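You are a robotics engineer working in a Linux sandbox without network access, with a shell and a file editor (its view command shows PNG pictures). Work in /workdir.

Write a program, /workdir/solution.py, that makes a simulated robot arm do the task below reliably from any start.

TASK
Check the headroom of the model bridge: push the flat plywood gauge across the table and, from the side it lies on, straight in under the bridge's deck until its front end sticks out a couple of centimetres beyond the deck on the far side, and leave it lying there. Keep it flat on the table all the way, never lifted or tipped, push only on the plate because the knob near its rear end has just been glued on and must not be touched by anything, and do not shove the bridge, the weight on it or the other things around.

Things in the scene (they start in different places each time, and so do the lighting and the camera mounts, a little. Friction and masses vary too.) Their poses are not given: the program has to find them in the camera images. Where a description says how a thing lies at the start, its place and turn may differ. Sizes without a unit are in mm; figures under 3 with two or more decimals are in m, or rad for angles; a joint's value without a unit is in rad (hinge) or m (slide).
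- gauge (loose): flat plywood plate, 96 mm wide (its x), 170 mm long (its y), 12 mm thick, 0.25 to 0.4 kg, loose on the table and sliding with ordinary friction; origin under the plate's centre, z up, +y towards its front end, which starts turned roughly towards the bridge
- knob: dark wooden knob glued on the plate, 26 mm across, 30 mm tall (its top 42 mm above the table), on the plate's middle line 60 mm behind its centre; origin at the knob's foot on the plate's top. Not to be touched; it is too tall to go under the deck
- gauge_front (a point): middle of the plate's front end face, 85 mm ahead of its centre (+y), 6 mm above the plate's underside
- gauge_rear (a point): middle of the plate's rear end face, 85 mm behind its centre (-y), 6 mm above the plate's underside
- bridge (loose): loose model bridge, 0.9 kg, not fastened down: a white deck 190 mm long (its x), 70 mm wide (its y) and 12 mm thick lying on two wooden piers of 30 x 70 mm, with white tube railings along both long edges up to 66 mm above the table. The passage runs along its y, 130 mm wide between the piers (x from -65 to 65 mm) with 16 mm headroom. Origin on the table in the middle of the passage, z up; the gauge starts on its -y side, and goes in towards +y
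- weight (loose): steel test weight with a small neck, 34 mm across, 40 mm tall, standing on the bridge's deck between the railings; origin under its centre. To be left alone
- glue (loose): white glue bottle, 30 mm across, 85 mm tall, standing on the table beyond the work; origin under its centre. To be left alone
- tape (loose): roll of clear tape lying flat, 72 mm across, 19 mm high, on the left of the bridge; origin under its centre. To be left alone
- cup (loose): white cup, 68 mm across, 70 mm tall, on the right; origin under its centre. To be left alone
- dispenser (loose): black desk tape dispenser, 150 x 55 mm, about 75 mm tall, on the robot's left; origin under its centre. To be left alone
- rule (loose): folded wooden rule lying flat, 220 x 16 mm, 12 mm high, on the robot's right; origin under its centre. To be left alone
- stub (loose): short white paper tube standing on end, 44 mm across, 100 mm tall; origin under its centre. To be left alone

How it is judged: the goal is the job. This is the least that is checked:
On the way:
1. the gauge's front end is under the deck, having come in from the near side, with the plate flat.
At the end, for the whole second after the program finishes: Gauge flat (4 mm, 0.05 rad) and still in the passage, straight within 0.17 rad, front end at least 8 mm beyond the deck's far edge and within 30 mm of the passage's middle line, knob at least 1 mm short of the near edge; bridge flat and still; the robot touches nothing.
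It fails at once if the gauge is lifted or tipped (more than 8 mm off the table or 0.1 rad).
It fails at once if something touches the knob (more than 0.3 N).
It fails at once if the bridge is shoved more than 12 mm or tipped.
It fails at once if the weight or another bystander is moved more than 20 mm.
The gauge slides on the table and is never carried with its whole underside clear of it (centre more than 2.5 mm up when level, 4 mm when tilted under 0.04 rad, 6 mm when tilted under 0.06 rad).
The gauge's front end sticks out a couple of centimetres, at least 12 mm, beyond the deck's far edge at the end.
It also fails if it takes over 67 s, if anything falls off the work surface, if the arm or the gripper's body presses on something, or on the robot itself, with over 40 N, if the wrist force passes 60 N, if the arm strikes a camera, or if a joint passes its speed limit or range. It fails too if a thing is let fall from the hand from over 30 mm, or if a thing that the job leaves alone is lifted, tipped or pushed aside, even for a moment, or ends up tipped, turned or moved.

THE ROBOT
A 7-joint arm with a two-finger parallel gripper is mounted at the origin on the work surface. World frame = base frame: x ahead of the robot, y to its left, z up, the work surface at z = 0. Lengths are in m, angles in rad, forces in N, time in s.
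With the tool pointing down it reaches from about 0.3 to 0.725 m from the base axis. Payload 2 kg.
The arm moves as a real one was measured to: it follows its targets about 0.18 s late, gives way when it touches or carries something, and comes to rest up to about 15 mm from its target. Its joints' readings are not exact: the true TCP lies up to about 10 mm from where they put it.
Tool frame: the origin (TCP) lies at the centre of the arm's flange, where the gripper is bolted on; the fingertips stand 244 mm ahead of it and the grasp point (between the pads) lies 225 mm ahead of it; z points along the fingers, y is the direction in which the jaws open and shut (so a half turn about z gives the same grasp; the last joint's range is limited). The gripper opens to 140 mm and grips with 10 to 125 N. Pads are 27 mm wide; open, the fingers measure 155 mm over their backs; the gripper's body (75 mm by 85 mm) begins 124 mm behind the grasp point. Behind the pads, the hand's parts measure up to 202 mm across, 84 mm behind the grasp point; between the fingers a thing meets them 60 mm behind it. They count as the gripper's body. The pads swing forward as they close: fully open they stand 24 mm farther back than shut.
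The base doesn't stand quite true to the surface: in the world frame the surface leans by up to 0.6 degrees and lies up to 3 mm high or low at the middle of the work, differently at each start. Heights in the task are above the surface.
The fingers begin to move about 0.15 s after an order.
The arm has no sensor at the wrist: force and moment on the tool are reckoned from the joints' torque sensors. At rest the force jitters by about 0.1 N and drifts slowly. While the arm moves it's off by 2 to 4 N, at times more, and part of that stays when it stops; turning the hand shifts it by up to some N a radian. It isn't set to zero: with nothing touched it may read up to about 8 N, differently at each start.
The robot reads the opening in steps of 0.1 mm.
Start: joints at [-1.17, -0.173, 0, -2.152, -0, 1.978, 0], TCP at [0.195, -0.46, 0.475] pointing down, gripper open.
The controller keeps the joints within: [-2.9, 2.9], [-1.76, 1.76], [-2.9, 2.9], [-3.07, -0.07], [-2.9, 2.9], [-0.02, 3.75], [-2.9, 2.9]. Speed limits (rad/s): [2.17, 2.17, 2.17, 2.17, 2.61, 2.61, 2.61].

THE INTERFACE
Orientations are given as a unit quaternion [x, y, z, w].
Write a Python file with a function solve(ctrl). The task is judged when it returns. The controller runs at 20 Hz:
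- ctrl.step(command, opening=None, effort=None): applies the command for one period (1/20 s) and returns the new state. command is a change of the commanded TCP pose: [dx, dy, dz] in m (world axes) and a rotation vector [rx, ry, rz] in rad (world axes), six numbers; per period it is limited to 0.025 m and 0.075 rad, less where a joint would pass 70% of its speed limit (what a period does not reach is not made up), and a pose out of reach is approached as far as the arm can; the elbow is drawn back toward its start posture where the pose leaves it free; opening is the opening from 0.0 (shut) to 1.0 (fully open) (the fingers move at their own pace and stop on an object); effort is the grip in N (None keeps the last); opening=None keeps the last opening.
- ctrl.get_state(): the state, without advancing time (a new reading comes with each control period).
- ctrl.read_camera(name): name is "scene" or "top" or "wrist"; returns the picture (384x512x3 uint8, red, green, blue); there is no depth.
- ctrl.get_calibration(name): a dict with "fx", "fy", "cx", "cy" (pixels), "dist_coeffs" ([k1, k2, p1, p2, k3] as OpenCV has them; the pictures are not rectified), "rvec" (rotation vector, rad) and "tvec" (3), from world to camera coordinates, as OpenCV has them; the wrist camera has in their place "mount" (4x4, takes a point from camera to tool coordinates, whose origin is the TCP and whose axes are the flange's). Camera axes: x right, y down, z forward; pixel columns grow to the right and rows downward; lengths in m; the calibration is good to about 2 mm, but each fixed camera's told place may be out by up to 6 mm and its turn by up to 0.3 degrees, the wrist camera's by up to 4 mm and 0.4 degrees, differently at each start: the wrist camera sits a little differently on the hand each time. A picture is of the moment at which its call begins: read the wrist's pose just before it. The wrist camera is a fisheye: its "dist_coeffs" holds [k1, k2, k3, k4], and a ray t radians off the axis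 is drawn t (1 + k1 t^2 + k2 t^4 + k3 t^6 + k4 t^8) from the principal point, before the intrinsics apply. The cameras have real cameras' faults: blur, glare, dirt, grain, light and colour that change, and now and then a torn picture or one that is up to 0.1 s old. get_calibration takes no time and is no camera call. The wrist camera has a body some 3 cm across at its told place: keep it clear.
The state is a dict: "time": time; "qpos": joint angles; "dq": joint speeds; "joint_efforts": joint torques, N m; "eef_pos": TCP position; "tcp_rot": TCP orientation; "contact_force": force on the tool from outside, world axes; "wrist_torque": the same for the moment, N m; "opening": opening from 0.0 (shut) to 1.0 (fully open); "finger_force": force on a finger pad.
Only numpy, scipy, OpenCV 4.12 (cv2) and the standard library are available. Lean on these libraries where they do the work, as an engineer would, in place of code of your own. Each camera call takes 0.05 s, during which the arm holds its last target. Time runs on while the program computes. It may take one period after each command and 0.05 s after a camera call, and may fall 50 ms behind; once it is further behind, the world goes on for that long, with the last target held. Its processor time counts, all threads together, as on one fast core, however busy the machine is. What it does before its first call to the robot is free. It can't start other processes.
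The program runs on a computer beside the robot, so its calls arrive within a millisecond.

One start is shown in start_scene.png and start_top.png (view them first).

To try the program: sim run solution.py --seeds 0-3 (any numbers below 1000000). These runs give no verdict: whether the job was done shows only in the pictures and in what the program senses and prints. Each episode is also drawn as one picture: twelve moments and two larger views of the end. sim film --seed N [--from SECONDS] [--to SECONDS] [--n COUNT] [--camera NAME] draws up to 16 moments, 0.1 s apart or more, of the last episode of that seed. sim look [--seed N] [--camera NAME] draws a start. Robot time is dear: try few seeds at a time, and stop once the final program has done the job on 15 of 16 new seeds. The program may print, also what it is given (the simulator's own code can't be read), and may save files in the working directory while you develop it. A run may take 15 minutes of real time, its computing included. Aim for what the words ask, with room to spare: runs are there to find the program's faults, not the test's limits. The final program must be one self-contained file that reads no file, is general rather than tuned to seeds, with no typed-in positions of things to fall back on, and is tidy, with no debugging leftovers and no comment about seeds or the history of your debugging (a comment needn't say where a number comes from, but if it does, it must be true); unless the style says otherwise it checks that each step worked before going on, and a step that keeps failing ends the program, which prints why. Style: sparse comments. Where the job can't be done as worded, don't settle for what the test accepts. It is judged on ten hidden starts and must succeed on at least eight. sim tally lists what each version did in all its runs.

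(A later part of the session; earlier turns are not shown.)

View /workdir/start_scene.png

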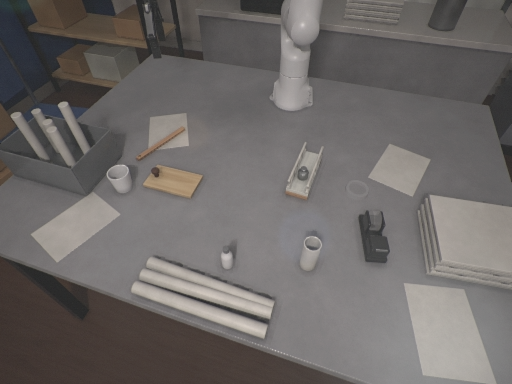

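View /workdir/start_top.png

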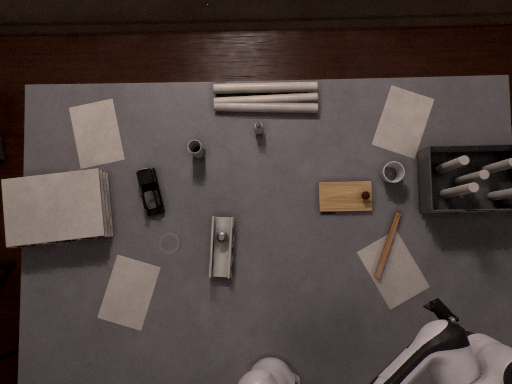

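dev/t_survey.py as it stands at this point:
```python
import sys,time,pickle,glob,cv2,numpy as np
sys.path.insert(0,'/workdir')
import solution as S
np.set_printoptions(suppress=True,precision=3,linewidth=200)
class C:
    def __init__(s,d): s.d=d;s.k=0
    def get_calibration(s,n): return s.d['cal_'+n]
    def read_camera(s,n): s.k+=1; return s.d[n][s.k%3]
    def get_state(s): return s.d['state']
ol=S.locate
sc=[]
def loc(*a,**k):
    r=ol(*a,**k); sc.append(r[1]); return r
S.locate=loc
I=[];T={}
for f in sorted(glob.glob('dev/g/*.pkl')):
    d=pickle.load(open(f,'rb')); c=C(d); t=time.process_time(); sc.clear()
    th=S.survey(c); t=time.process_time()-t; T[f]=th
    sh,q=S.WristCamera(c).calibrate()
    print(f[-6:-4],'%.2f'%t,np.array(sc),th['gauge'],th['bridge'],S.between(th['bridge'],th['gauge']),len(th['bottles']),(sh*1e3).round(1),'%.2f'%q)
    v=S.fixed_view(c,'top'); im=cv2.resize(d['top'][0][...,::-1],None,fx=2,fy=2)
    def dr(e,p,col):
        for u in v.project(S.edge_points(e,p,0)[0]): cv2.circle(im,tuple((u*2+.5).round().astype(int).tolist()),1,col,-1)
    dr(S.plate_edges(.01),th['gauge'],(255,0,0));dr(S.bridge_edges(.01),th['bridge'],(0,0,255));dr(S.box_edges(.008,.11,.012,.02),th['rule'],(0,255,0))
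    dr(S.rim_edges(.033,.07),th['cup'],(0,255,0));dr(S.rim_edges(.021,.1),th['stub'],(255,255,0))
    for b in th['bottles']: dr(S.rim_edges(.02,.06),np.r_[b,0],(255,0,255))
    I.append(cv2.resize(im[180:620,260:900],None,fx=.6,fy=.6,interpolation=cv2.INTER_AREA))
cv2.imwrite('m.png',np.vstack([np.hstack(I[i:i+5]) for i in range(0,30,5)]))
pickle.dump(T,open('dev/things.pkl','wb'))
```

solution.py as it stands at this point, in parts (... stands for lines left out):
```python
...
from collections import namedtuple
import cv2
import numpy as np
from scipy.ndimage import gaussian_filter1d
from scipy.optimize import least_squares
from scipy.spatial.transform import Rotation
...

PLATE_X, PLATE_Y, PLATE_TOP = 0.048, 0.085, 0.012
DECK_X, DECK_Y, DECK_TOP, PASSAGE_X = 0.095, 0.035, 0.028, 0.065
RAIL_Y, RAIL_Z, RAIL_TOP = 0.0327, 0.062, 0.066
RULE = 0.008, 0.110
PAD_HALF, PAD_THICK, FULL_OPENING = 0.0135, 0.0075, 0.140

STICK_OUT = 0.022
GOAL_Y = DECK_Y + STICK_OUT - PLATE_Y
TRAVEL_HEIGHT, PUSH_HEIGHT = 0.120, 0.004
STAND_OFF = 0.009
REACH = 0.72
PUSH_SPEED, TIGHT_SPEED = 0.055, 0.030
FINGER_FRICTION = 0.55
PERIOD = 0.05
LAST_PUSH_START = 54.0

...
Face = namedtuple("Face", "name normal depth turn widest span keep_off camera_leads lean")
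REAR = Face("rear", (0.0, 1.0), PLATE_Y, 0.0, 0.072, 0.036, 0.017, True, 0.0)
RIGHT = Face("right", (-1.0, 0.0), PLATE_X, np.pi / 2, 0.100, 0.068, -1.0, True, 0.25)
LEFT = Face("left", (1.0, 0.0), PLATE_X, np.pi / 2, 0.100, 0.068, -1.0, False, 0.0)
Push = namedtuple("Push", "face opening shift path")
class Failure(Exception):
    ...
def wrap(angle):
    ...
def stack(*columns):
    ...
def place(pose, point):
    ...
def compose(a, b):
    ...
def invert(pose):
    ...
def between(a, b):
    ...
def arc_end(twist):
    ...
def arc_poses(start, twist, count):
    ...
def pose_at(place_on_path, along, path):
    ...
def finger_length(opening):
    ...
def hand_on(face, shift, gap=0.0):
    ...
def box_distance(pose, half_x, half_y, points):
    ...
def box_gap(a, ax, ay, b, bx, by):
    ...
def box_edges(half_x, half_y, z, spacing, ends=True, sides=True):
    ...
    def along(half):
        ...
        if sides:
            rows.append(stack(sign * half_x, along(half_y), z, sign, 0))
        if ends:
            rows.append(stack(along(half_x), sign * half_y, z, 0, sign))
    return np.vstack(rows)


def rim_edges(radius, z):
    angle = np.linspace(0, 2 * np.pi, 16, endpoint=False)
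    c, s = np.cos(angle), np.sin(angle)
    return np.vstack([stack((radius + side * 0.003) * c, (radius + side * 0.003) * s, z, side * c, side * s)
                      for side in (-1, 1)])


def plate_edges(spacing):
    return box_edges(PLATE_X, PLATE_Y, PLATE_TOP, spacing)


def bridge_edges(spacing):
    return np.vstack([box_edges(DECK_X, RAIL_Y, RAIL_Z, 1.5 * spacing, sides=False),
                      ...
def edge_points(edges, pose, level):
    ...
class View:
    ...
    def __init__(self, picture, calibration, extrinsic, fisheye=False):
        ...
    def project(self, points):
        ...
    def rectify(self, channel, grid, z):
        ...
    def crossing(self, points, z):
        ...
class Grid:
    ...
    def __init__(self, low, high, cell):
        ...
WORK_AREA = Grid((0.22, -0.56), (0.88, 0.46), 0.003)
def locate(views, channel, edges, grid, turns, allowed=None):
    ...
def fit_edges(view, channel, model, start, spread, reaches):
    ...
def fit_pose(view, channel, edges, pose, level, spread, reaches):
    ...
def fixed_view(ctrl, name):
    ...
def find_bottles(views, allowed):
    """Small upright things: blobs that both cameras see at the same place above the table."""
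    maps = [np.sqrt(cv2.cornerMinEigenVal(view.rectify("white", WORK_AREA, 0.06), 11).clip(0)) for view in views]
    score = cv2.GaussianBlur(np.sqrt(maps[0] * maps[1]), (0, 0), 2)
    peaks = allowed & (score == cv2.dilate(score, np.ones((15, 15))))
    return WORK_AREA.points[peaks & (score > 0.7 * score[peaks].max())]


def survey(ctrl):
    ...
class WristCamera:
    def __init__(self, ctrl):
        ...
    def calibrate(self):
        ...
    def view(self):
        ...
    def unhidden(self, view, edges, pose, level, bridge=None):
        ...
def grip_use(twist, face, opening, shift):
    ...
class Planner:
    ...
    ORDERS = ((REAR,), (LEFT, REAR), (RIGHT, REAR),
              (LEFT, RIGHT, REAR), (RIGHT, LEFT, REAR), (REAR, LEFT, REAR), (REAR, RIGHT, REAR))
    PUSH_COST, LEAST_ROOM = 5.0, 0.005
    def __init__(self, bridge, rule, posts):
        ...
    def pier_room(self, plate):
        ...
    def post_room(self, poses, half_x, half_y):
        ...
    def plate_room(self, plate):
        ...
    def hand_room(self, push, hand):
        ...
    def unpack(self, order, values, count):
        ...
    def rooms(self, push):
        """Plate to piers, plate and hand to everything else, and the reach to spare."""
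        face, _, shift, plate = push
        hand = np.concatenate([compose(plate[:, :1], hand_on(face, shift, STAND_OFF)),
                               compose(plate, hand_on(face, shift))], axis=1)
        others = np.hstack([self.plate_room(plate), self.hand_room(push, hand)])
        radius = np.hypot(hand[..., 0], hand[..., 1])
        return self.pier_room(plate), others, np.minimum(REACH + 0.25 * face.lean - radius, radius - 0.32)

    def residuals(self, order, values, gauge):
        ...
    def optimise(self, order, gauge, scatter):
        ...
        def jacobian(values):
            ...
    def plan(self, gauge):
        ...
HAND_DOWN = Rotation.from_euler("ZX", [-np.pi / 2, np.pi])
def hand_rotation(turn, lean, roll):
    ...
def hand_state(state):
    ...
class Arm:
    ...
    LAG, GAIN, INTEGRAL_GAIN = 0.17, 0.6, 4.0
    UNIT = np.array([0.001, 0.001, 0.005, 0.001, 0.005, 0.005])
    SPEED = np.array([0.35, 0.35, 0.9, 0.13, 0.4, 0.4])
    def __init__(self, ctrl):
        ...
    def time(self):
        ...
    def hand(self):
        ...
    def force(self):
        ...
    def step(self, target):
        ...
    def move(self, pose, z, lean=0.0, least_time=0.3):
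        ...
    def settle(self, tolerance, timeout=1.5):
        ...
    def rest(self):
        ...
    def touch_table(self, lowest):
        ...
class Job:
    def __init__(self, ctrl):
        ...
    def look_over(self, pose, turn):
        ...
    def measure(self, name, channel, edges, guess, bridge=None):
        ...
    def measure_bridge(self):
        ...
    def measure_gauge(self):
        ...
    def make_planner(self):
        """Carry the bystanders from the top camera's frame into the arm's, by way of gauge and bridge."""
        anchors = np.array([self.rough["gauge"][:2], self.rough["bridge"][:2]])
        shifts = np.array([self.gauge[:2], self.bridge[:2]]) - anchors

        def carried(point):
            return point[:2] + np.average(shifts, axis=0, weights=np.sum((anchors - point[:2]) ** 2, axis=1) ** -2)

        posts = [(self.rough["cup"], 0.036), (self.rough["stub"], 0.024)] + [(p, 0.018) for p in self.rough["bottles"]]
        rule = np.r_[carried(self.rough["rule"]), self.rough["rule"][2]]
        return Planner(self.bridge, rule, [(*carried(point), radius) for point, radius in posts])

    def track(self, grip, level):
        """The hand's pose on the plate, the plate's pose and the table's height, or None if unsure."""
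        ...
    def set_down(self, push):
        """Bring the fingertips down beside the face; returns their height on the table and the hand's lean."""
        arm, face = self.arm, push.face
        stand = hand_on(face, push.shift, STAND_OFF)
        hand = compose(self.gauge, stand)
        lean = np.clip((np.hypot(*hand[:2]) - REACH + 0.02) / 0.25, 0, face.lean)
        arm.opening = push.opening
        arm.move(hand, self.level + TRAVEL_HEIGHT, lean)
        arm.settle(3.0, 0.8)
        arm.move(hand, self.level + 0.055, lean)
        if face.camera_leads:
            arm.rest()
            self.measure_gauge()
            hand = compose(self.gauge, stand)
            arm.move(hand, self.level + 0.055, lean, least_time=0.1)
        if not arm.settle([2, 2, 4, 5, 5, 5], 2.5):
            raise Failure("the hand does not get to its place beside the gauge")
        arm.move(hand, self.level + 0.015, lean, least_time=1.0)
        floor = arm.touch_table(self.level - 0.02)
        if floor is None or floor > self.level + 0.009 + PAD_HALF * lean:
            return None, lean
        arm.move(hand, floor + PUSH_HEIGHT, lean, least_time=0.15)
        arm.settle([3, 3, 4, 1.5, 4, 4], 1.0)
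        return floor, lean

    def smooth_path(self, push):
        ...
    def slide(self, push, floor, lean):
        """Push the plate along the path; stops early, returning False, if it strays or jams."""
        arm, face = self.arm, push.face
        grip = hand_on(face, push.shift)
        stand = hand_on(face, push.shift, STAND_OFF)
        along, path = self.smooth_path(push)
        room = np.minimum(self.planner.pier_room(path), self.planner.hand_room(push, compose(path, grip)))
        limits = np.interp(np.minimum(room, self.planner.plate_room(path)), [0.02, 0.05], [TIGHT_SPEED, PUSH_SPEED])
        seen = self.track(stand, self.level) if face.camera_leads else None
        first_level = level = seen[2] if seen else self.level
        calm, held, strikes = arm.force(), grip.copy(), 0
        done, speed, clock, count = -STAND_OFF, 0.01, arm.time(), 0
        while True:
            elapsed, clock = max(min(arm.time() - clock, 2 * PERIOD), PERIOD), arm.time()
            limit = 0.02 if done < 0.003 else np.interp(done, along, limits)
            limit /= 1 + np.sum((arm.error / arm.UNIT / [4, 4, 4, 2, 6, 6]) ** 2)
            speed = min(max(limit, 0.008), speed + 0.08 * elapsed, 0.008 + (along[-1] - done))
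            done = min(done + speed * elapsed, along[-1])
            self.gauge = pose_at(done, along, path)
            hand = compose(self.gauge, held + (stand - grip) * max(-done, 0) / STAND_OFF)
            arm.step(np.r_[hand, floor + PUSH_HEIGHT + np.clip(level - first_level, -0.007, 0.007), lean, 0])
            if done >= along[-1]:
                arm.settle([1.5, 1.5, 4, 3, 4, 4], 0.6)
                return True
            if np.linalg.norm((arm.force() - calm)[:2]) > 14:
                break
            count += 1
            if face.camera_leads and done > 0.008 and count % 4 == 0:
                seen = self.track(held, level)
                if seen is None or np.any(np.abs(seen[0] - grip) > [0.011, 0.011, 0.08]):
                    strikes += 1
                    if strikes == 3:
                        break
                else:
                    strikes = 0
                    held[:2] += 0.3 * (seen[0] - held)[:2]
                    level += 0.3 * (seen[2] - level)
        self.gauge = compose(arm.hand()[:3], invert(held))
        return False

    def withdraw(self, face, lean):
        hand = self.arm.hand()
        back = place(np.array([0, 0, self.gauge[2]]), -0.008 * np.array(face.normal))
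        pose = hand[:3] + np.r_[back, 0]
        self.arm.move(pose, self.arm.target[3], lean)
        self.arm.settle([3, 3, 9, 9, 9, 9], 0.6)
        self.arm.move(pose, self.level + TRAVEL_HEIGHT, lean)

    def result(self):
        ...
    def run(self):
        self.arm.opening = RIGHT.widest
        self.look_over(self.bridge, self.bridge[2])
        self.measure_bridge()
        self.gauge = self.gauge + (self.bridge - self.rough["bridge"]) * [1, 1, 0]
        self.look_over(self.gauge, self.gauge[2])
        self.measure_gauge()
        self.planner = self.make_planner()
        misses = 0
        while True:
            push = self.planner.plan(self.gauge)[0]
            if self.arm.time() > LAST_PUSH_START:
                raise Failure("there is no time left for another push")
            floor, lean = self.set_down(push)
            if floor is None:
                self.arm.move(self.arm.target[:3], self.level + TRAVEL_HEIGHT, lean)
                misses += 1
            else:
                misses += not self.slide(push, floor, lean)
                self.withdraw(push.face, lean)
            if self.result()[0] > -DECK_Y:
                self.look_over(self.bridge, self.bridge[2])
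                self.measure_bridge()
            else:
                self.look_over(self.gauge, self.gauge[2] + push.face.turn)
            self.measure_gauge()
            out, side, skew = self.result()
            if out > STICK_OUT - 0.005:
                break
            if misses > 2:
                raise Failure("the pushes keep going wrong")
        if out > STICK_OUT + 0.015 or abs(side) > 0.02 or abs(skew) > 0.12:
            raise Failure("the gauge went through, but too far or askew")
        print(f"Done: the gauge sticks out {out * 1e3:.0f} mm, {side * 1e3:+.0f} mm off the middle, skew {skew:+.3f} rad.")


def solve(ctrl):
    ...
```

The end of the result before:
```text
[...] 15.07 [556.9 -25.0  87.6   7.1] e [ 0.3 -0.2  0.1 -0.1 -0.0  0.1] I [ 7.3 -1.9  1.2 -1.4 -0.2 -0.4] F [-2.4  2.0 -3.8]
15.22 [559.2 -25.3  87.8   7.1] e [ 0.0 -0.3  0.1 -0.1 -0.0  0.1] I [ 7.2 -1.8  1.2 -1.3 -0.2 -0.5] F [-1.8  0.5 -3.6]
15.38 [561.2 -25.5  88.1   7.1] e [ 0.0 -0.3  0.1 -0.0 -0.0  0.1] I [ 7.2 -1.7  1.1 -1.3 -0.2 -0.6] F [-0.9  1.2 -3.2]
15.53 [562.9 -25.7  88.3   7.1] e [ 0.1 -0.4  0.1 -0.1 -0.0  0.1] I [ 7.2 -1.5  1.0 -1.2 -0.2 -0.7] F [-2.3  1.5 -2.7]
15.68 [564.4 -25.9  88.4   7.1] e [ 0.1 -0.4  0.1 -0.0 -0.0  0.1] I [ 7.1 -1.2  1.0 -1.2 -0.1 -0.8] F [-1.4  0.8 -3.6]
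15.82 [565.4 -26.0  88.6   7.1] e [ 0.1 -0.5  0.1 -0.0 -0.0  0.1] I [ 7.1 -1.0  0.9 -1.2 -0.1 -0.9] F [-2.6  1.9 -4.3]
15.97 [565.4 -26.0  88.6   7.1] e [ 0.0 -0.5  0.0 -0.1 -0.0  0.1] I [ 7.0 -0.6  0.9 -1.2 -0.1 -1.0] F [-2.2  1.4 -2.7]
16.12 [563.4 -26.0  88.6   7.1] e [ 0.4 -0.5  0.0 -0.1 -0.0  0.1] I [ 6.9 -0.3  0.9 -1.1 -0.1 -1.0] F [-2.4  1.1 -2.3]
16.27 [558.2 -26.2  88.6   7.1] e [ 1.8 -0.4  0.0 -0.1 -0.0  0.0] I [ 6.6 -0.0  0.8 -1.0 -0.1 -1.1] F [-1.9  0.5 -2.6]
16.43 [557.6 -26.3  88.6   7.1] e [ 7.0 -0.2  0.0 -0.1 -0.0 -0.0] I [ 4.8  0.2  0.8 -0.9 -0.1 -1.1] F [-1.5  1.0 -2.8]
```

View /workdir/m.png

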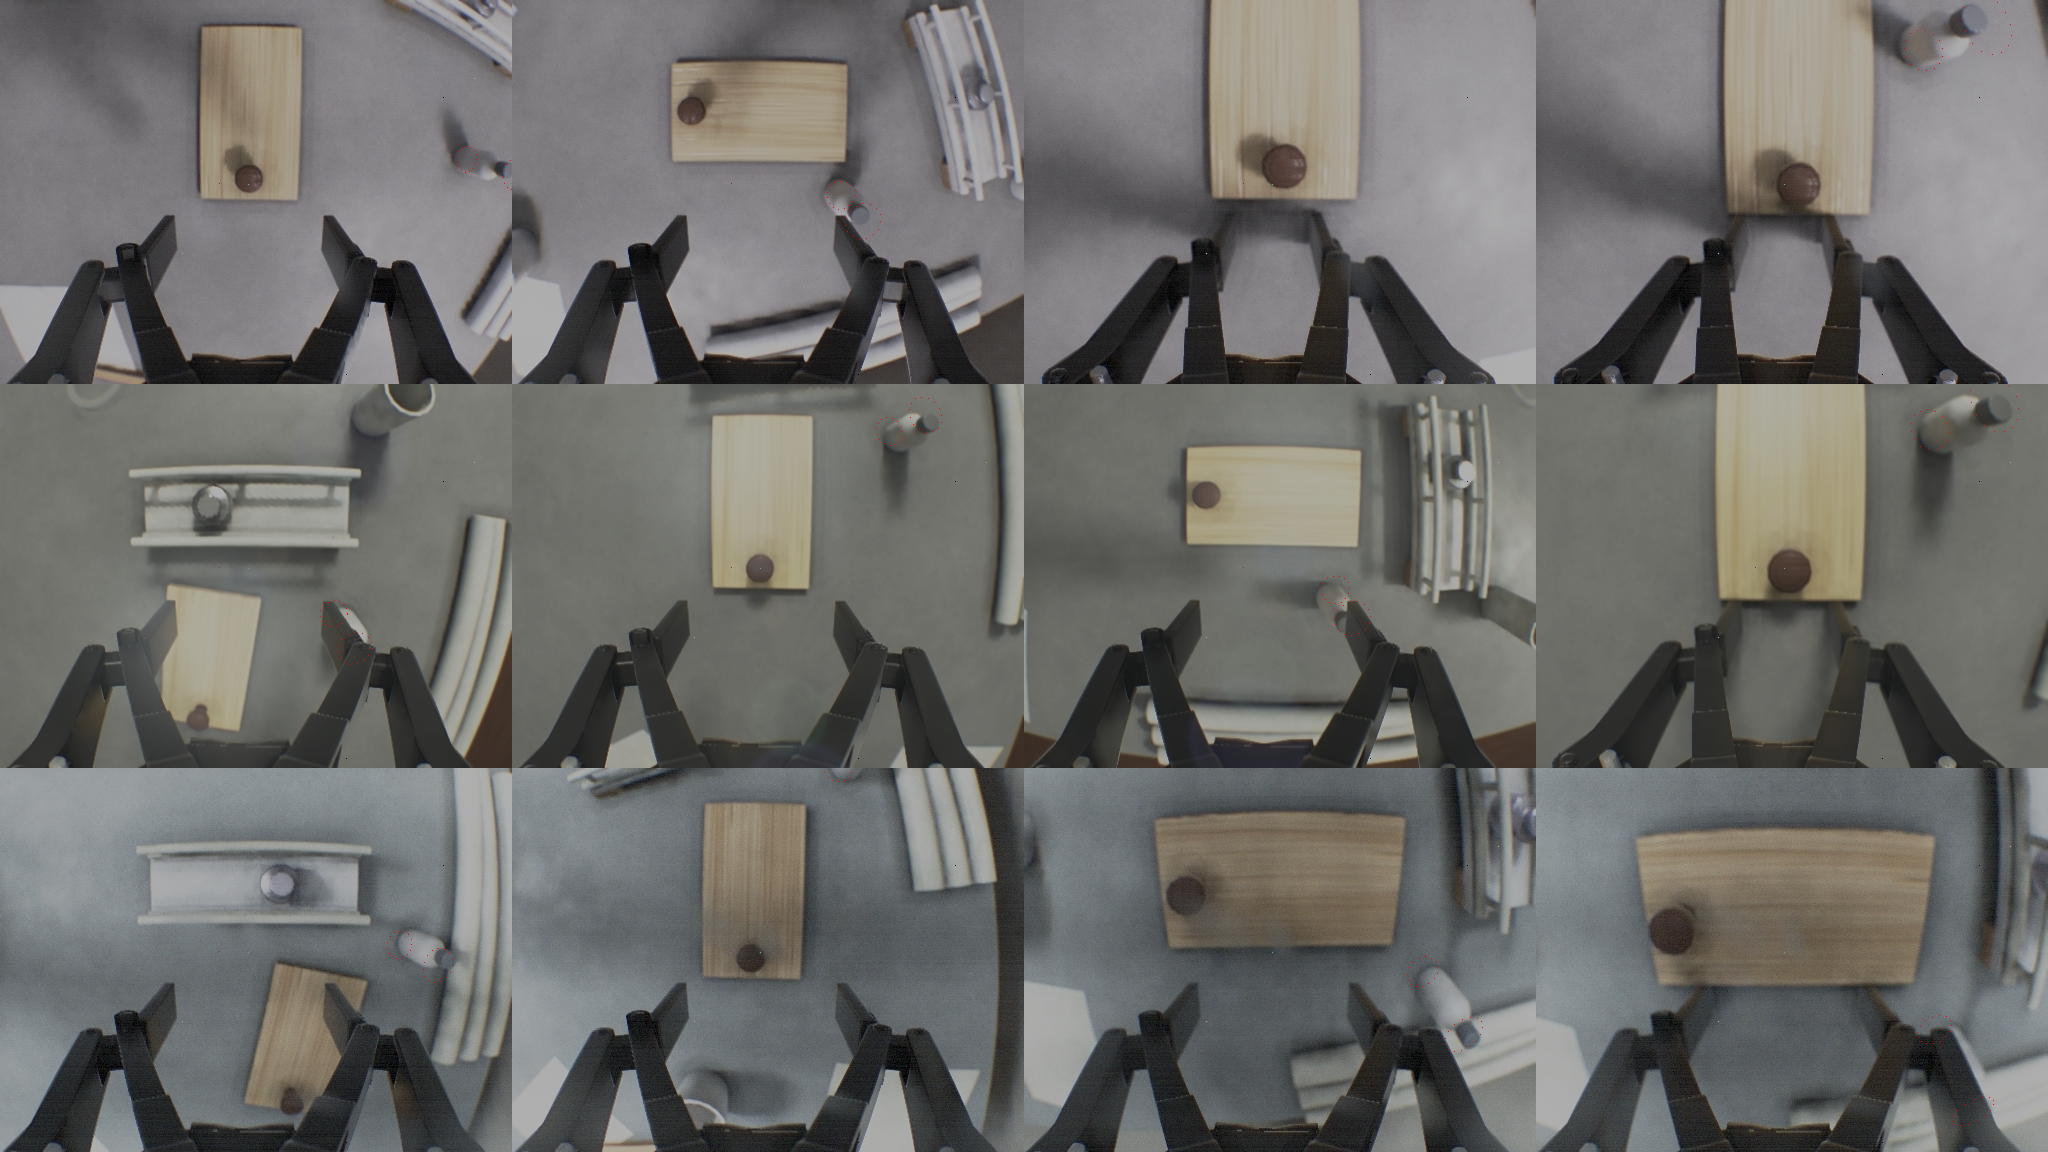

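```bash
cd /workdir; cat > dev/fric.py <<'E'
import sys,pickle,numpy as np
sys.path.insert(0,'/workdir'); import solution as S
np.set_printoptions(suppress=True,precision=2,linewidth=200)
DH=[(0,.333,0),(0,0,-1),(0,.316,1),(.0825,0,1),(-.0825,.384,-1),(0,0,1),(.088,.107,1)]
def fk(q):
    R=np.eye(3);p=np.zeros(3);Z=[];P=[]
    for (a,d,al),t in zip(DH,q):
        p=p+R[:,0]*a; R=R@S.Rotation.from_euler('XZ',[al*np.pi/2,t]).as_matrix(); p=p+R[:,2]*d; Z.append(R[:,2]);P.append(p)
    Z=np.array(Z);P=np.array(P); tip=p+R[:,2]*.236
    return np.vstack([np.cross(Z,tip-P).T,Z.T]),p
U=np.array([1e3]*3+[200]*3)
for n in sys.argv[1:]:
    L=pickle.load(open('dev/l/%s.pkl'%n,'rb')); st=L['steps']
    s0=L['pics'][0][1]; 
    T=np.array([x[0] for x in st]); tg=np.array([x[1] for x in st]); H=np.array([x[2] for x in st]); I=np.array([x[4] for x in st]); Q=np.array([x[6] for x in st])
    e=S.pose_at(T-.22,T,tg)-np.vstack([H[:1],H[:-1]]); cmd=tg+I+S.Arm.GAIN*np.clip(e,-8*S.Arm.UNIT,8*S.Arm.UNIT)
    off=S.pose_at(T-.17,T,cmd)-H; dq=np.gradient(Q,T,axis=0)
    s=np.zeros(7);A=[];B=[];sg=[]
    for i in range(len(T)):
        m=np.abs(dq[i])>.008; s=np.where(m,np.sign(dq[i]),s)
        if i<20 or not(m[1] and m[3] and m[0]): continue
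        J,_=fk(Q[i]); c=H[i]+off[i]
        o=np.r_[off[i][[0,1,3]],(S.hand_rotation(*c[[2,4,5]])*S.hand_rotation(*H[i][[2,4,5]]).inv()).as_rotvec()]
        A.append(np.hstack([J*s,J*dq[i]])*U[:,None]);B.append(o*U)
    A=np.vstack(A);B=np.concatenate(B)
    x=S.least_squares(lambda x:A@x-B,np.zeros(14),loss='soft_l1').x
    print(n,'fk',(fk(s0['qpos'])[1]-s0['eef_pos'])*1e3,'d mrad',x[:7]*1e3,'tau',x[7:],'rms',B.reshape(-1,6).std(0),(A@x-B).reshape(-1,6).std(0))
    # how well a pseudo-inverse predicts the joints' speeds
    er=[];ok=[]
    for i in range(len(T)):
        J,_=fk(Q[i]); p=np.linalg.pinv(J)@(J@dq[i]); m=np.abs(p)>.01; ok.append(np.where(m,np.sign(p)==np.sign(dq[i]),np.nan))
    print('   sign ok',np.nanmean(ok,0),'q3 range',Q[:,2].min(),Q[:,2].max())
E
python3 dev/fric.py 2 6 14
```

```text
2 fk [ 0.   -0.   -0.03] d mrad [ 1.05  1.64  1.22  0.11 16.18  1.17 17.99] tau [0.   0.08 0.01 0.08 0.03 0.11 0.03] rms [8.99 3.41 4.05 2.59 2.43 5.16] [5.44 2.07 2.16 1.45 1.67 1.68]
   sign ok [0.85 1.   0.89 1.   0.91 1.   0.97] q3 range -0.16639120937630916 0.5431668053707044
6 fk [ 0.   -0.   -0.03] d mrad [ 2.3   3.6   4.26  1.41 18.37 -0.11 24.62] tau [-0.01  0.06 -0.01  0.07  0.01  0.05  0.01] rms [7.72 3.82 3.41 3.09 1.61 4.13] [5.05 2.22 2.56 1.51 1.78 1.6 ]
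   sign ok [0.81 1.   0.86 1.   0.78 1.   0.93] q3 range -0.16862310263999736 0.43316812805475613
14 fk [ 0.   -0.   -0.03] d mrad [ 2.62 11.27  1.42  8.47 12.19 -4.03 17.25] tau [-0.    0.08  0.    0.08  0.04  0.14  0.03] rms [8.75 2.95 3.28 2.45 2.75 4.27] [5.29 2.3  3.   1.6  2.46 2.12]
   sign ok [0.92 1.   0.91 1.   0.93 1.   0.98] q3 range -0.16348900214176482 0.5321757133978995
```

```bash
cd /workdir; sed -i 's/if i<20 or not(m\[1\] and m\[3\] and m\[0\]): continue/if T[i]<6 or np.abs(dq[max(i-6,0):i+3]).max()>.25 or not(m[1] or m[3] or m[0]) or H[i,3]<0.006 or not (np.sign(dq[i-4:i+1][:,[0,1,3]])==s[[0,1,3]]).all(): continue/' dev/fric.py; sed -i "s/print(n,'fk'/print(n,len(B)\/\/6,'fk'/" dev/fric.py; python3 dev/fric.py 2 6 14 1
```

```text
2 48 fk [ 0.   -0.   -0.03] d mrad [ 0.28  4.7   0.28  3.29 12.98 10.73 10.4 ] tau [0.34 0.05 0.35 0.06 0.8  0.06 0.64] rms [3.66 2.98 3.81 1.94 1.63 2.65] [4.52 0.81 1.14 1.03 0.62 2.15]
   sign ok [0.85 1.   0.89 1.   0.91 1.   0.97] q3 range -0.16639120937630916 0.5431668053707044
6 144 fk [ 0.   -0.   -0.03] d mrad [ 1.08 21.3   1.91 22.86 19.79  1.32 24.03] tau [ 0.09 -0.01  0.12  0.13  0.07  0.44  0.11] rms [4.33 2.01 2.48 2.68 0.93 2.66] [2.09 0.91 5.31 0.91 1.05 1.03]
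   sign ok [0.81 1.   0.86 1.   0.78 1.   0.93] q3 range -0.16862310263999736 0.43316812805475613
14 183 fk [ 0.   -0.   -0.03] d mrad [ 3.36 36.74 -0.86 48.12 12.96 11.68 19.73] tau [0.05 0.01 0.31 0.05 0.44 0.51 0.05] rms [4.35 2.14 2.45 0.95 1.13 2.2 ] [6.07 2.25 5.89 0.82 2.   2.36]
   sign ok [0.92 1.   0.91 1.   0.93 1.   0.98] q3 range -0.16348900214176482 0.5321757133978995
1 61 fk [ 0.   -0.   -0.03] d mrad [ 0.2  12.17 -3.24 17.76  4.02  6.22 22.21] tau [0.07 0.17 0.03 0.17 0.27 0.29 0.05] rms [4.19 2.55 2.11 1.71 0.78 5.07] [1.11 1.43 2.65 1.27 0.73 1.31]
   sign ok [0.94 1.   0.85 1.   0.93 1.   0.99] q3 range -0.033354973205952744 0.6047960569620706
```

```bash
cd /workdir; cat > dev/t_glue.py <<'E'
import sys,time,pickle,glob,cv2,numpy as np
sys.path.insert(0,'/workdir')
import solution as S
I=[]
for f,th in pickle.load(open('dev/things.pkl','rb')).items():
    d=pickle.load(open(f,'rb'))
    class C:
        k=0
        def get_calibration(s,n): return d['cal_'+n]
        def read_camera(s,n): s.k+=1; return d[n][s.k%3]
    bt=th['bottles']; b=bt[np.argmin(np.hypot(*(bt-[.75,0]).T))]; r=[]
    for cam in ('top','scene'):
        v=S.fixed_view(C(),cam); v.rgb=np.median(d[cam],axis=0)[...,::-1].astype(np.float32); G=S.Grid(b-.045,b+.04499,.0005)
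        im=v.rectify('rgb',G,0.078); im=cv2.normalize(im,None,0,255,cv2.NORM_MINMAX).astype(np.uint8)
        cv2.circle(im,(90,90),2,(0,0,255),-1); r.append(im[:180,:180])
    I.append(np.hstack(r))
cv2.imwrite('m.png',np.vstack([np.hstack(I[i:i+5]) for i in range(0,30,5)]))
E
python3 dev/t_glue.py
```

View /workdir/m.png

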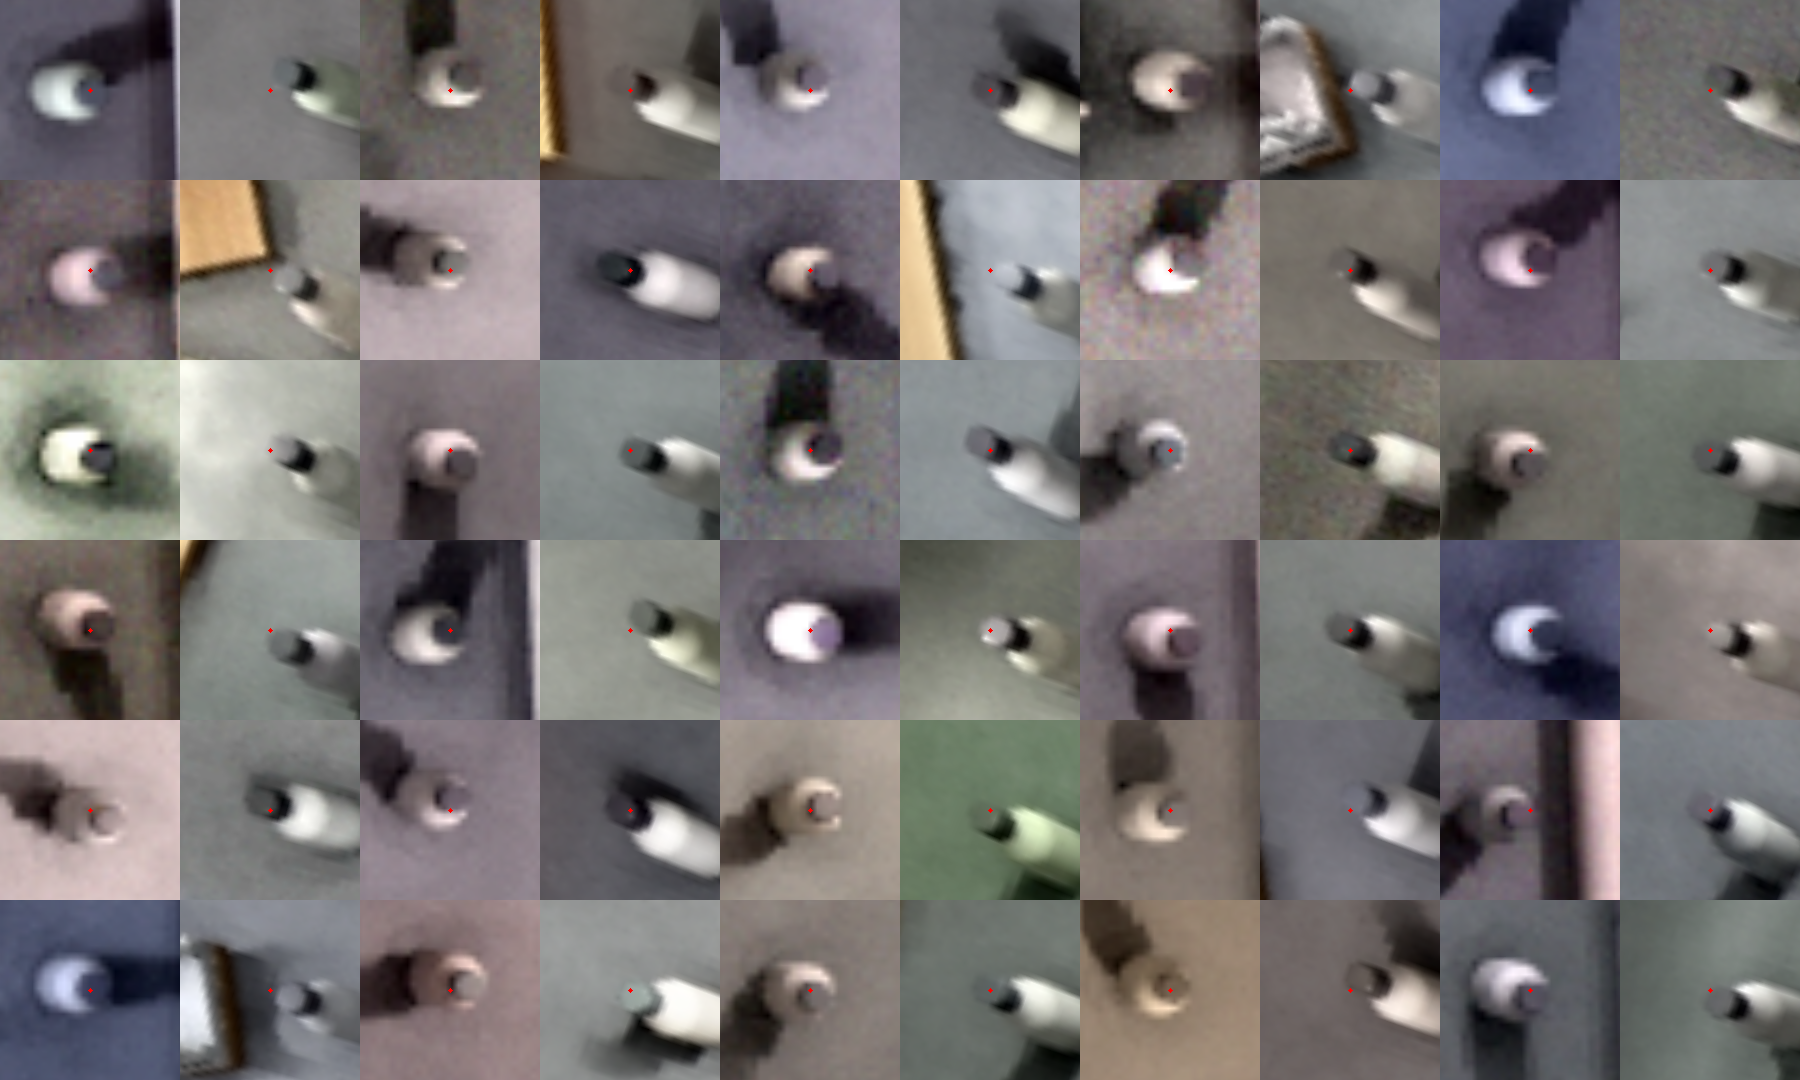

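```bash
cd /workdir; python3 - <<'E'
s=open('solution.py').read()
def R(a,b):
    global s
    assert a in s,a
    s=s.replace(a,b)
a=s.index('def rim_edges'); b=s.index('def plate_edges')
s=s[:a]+'''def circle_edges(radius, z, bright_inside=True):
    angle = np.linspace(0, 2 * np.pi, 16, endpoint=False)
    c, s, sign = np.cos(angle), np.sin(angle), 1 if bright_inside else -1
    return stack(radius * c, radius * s, z, sign * c, sign * s)


def rim_edges(radius, z):
    return np.vstack([circle_edges(radius + 0.003, z), circle_edges(radius - 0.003, z, False)])


'''+s[b:]
R('''    return WORK_AREA.points[peaks & (score > 0.7 * score[peaks].max())]
''','''    body_and_cap = np.vstack([circle_edges(0.015, 0.055), circle_edges(0.008, 0.076, False)])
    return [locate(views[:1], "white", body_and_cap, Grid(blob - 0.03, blob + 0.03, 0.001), [0.0])[0][:2]
            for blob in WORK_AREA.points[peaks & (score > 0.6 * score[peaks].max())]]
''')
R('(p, 0.018)','(p, 0.017)')
R('STICK_OUT = 0.022','STICK_OUT = 0.024')
R('0.120, 0.004','0.120, 0.0035')
R('STAND_OFF = 0.009','STAND_OFF, BACK_OFF = 0.009, 0.010')
R('''        arm.move(hand, floor + PUSH_HEIGHT, lean, least_time=0.15)
        arm.settle([3, 3, 4, 1.5, 4, 4], 1.0)
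''','')
R('''            arm.step(np.r_[hand, floor + PUSH_HEIGHT + np.clip(level - first_level, -0.007, 0.007), lean, 0])
''','''            # Joint friction jolts the fingers upwards as they set off, so they leave the table only gradually.
            height = np.interp(done, [-STAND_OFF, 0.003, 0.02], [0, 0.001, PUSH_HEIGHT])
            arm.step(np.r_[hand, floor + height + np.clip(level - first_level, -0.007, 0.007), lean, 0])
''')
R('''                               compose(plate, hand_on(face, shift))], axis=1)''','''                               compose(plate, hand_on(face, shift)),
                               compose(plate[:, -1:], hand_on(face, shift, BACK_OFF))], axis=1)''')
R('-0.008 * np.array(face.normal)','-BACK_OFF * np.array(face.normal)')
R('''        self.arm.move(pose, self.arm.target[3], lean)
        self.arm.settle([3, 3, 9, 9, 9, 9], 0.6)''','''        self.arm.move(pose, self.arm.target[3] - 0.002, lean, least_time=0.5)
        self.arm.settle([3, 3, 9, 9, 9, 9], 1.2)''')
R('if out > STICK_OUT - 0.005:','if out > STICK_OUT - 0.008:')
R('if out > STICK_OUT + 0.015','if out > STICK_OUT + 0.012')
open('solution.py','w').write(s)
E
sed -i 's/S.rim_edges(.02,.06)/S.circle_edges(.02,.06)/; s/^    sh,q=.*/    sh,q=np.zeros(3),0/' dev/t_survey.py; python3 dev/t_survey.py | cut -c1-45 | head -30; cp m.png m2.png; sed -i "s/bt=th\['bottles'\]/bt=np.array(th['bottles'])/" dev/t_glue.py; python3 dev/t_glue.py
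cat > dev/chk.py <<'E'
# independent check from the fixed scene camera: did anything but the gauge move between first and last picture?
import sys,pickle,cv2,numpy as np
sys.path.insert(0,'/workdir'); import solution as S
tiles=[]
for n in sys.argv[1:]:
    L=pickle.load(open('dev/l/%s.pkl'%n,'rb')); c=L['cal']['scene']; E=np.eye(4);E[:3,:3]=cv2.Rodrigues(c['rvec'])[0];E[:3,3]=c['tvec']
    A=np.median([p[2] for p in L['pics'] if p[0]=='scene'],axis=0); B=L['end']['scene']; va,vb=S.View(A,c,E),S.View(B,c,E); r=L['rough']; out=[]
    bt=np.array(r['bottles']); gl=bt[np.argmin(np.hypot(*(bt-[.75,0]).T))]
    for name,p,z,h in [('bridge',S.place(r['bridge'],np.array([.08,0])),.03,9),('rule',S.place(r['rule'],np.array([0,.1])),.01,7),('rule2',S.place(r['rule'],np.array([0,-.1])),.01,7),('cup',r['cup'],.05,14),('stub',r['stub'],.07,14),('glue',gl,.05,11)]:
        u,v=va.project(np.array([[p[0],p[1],z]]))[0].round().astype(int)
        a=cv2.resize(va.white[v-h:v+h,u-h:u+h],None,fx=5,fy=5,interpolation=cv2.INTER_CUBIC); b=cv2.resize(vb.white[v-h-4:v+h+4,u-h-4:u+h+4],None,fx=5,fy=5,interpolation=cv2.INTER_CUBIC)
        _,m,_,l=cv2.minMaxLoc(cv2.matchTemplate(b,a,cv2.TM_CCOEFF_NORMED)); out.append('%s %.1f(%.2f)'%(name,np.hypot(l[0]-20,l[1]-20)/5*3,m))
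    print(n,'moved mm:',' '.join(out))
    t=np.hstack([L['end']['wrist'][20:240,130:370],B[100:320,110:400]])[...,::-1].copy(); cv2.putText(t,n,(5,20),0,.7,(0,255,255),2); tiles.append(t)
while len(tiles)%3: tiles.append(tiles[0]*0)
cv2.imwrite('ends.png',np.vstack([np.hstack(tiles[i:i+3]) for i in range(0,len(tiles),3)]))
E
python3 dev/chk.py 1 2 6 14
```

View /workdir/m.png

View /workdir/m2.png

```text
01 0.92 [0.894 0.902 0.97  0.446 0.73  0.164 
02 0.70 [0.921 0.901 0.967 0.414 0.722 0.22  
03 0.71 [0.913 0.857 0.901 0.506 0.691 0.205 
04 0.92 [0.918 0.915 0.825 0.588 0.754 0.447]
05 0.91 [0.907 0.881 0.873 0.444 0.786 0.19  
06 0.84 [0.866 0.85  0.923 0.469 0.606 0.46 ]
07 0.63 [0.91  0.904 0.944 0.49  0.715 0.277 
08 0.64 [0.907 0.797 0.881 0.745 0.719 0.244 
09 0.73 [0.654 0.868 0.856 0.437 0.678 0.213 
10 0.65 [0.913 0.881 0.917 0.537 0.607 0.178 
11 0.62 [0.688 0.775 0.865 0.389 0.668 0.135 
12 0.72 [0.915 0.877 0.879 0.676 0.686 0.476]
13 0.86 [0.897 0.832 0.874 0.48  0.73  0.178 
14 0.84 [0.866 0.872 0.952 0.623 0.762 0.406]
15 0.85 [0.898 0.864 0.957 0.592 0.705 0.267 
16 0.83 [0.902 0.836 0.799 0.592 0.65  0.233 
17 0.84 [0.873 0.852 0.887 0.399 0.736 0.213 
18 0.62 [0.874 0.883 0.891 0.466 0.706 0.369]
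19 0.59 [0.93  0.89  0.911 0.537 0.774 0.49 ]
20 0.59 [0.851 0.833 0.918 0.64  0.79  0.556]
21 0.69 [0.89  0.761 0.931 0.575 0.708 0.198]
22 0.67 [0.907 0.904 0.933 0.443 0.786 0.249 
23 0.81 [0.908 0.843 0.924 0.625 0.691 0.41 ]
24 0.63 [0.929 0.863 0.859 0.42  0.838 0.214 
25 0.86 [0.877 0.883 0.816 0.539 0.729 0.329]
26 0.88 [0.863 0.861 0.965 0.462 0.749 0.488]
27 0.90 [0.852 0.894 0.882 0.497 0.659 0.317 
28 0.83 [0.94  0.888 0.788 0.592 0.677 0.239 
29 0.71 [0.873 0.834 0.809 0.459 0.643 0.404]
30 0.78 [0.933 0.898 0.857 0.642 0.691 0.238 
1 moved mm: bridge 0.0(0.99) rule 0.8(0.99) rule2 1.8(0.92) cup 1.9(0.81) stub 0.0(1.00) glue 0.6(0.78)
2 moved mm: bridge 0.0(1.00) rule 0.0(0.95) rule2 2.2(0.95) cup 0.8(0.98) stub 0.0(0.99) glue 0.8(0.90)
6 moved mm: bridge 0.8(0.99) rule 0.8(0.98) rule2 0.0(1.00) cup 0.6(0.92) stub 0.0(1.00) glue 0.0(0.57)
14 moved mm: bridge 0.0(0.99) rule 0.0(0.98) rule2 0.0(0.99) cup 0.8(0.85) stub 0.6(0.84) glue 1.3(0.90)
```

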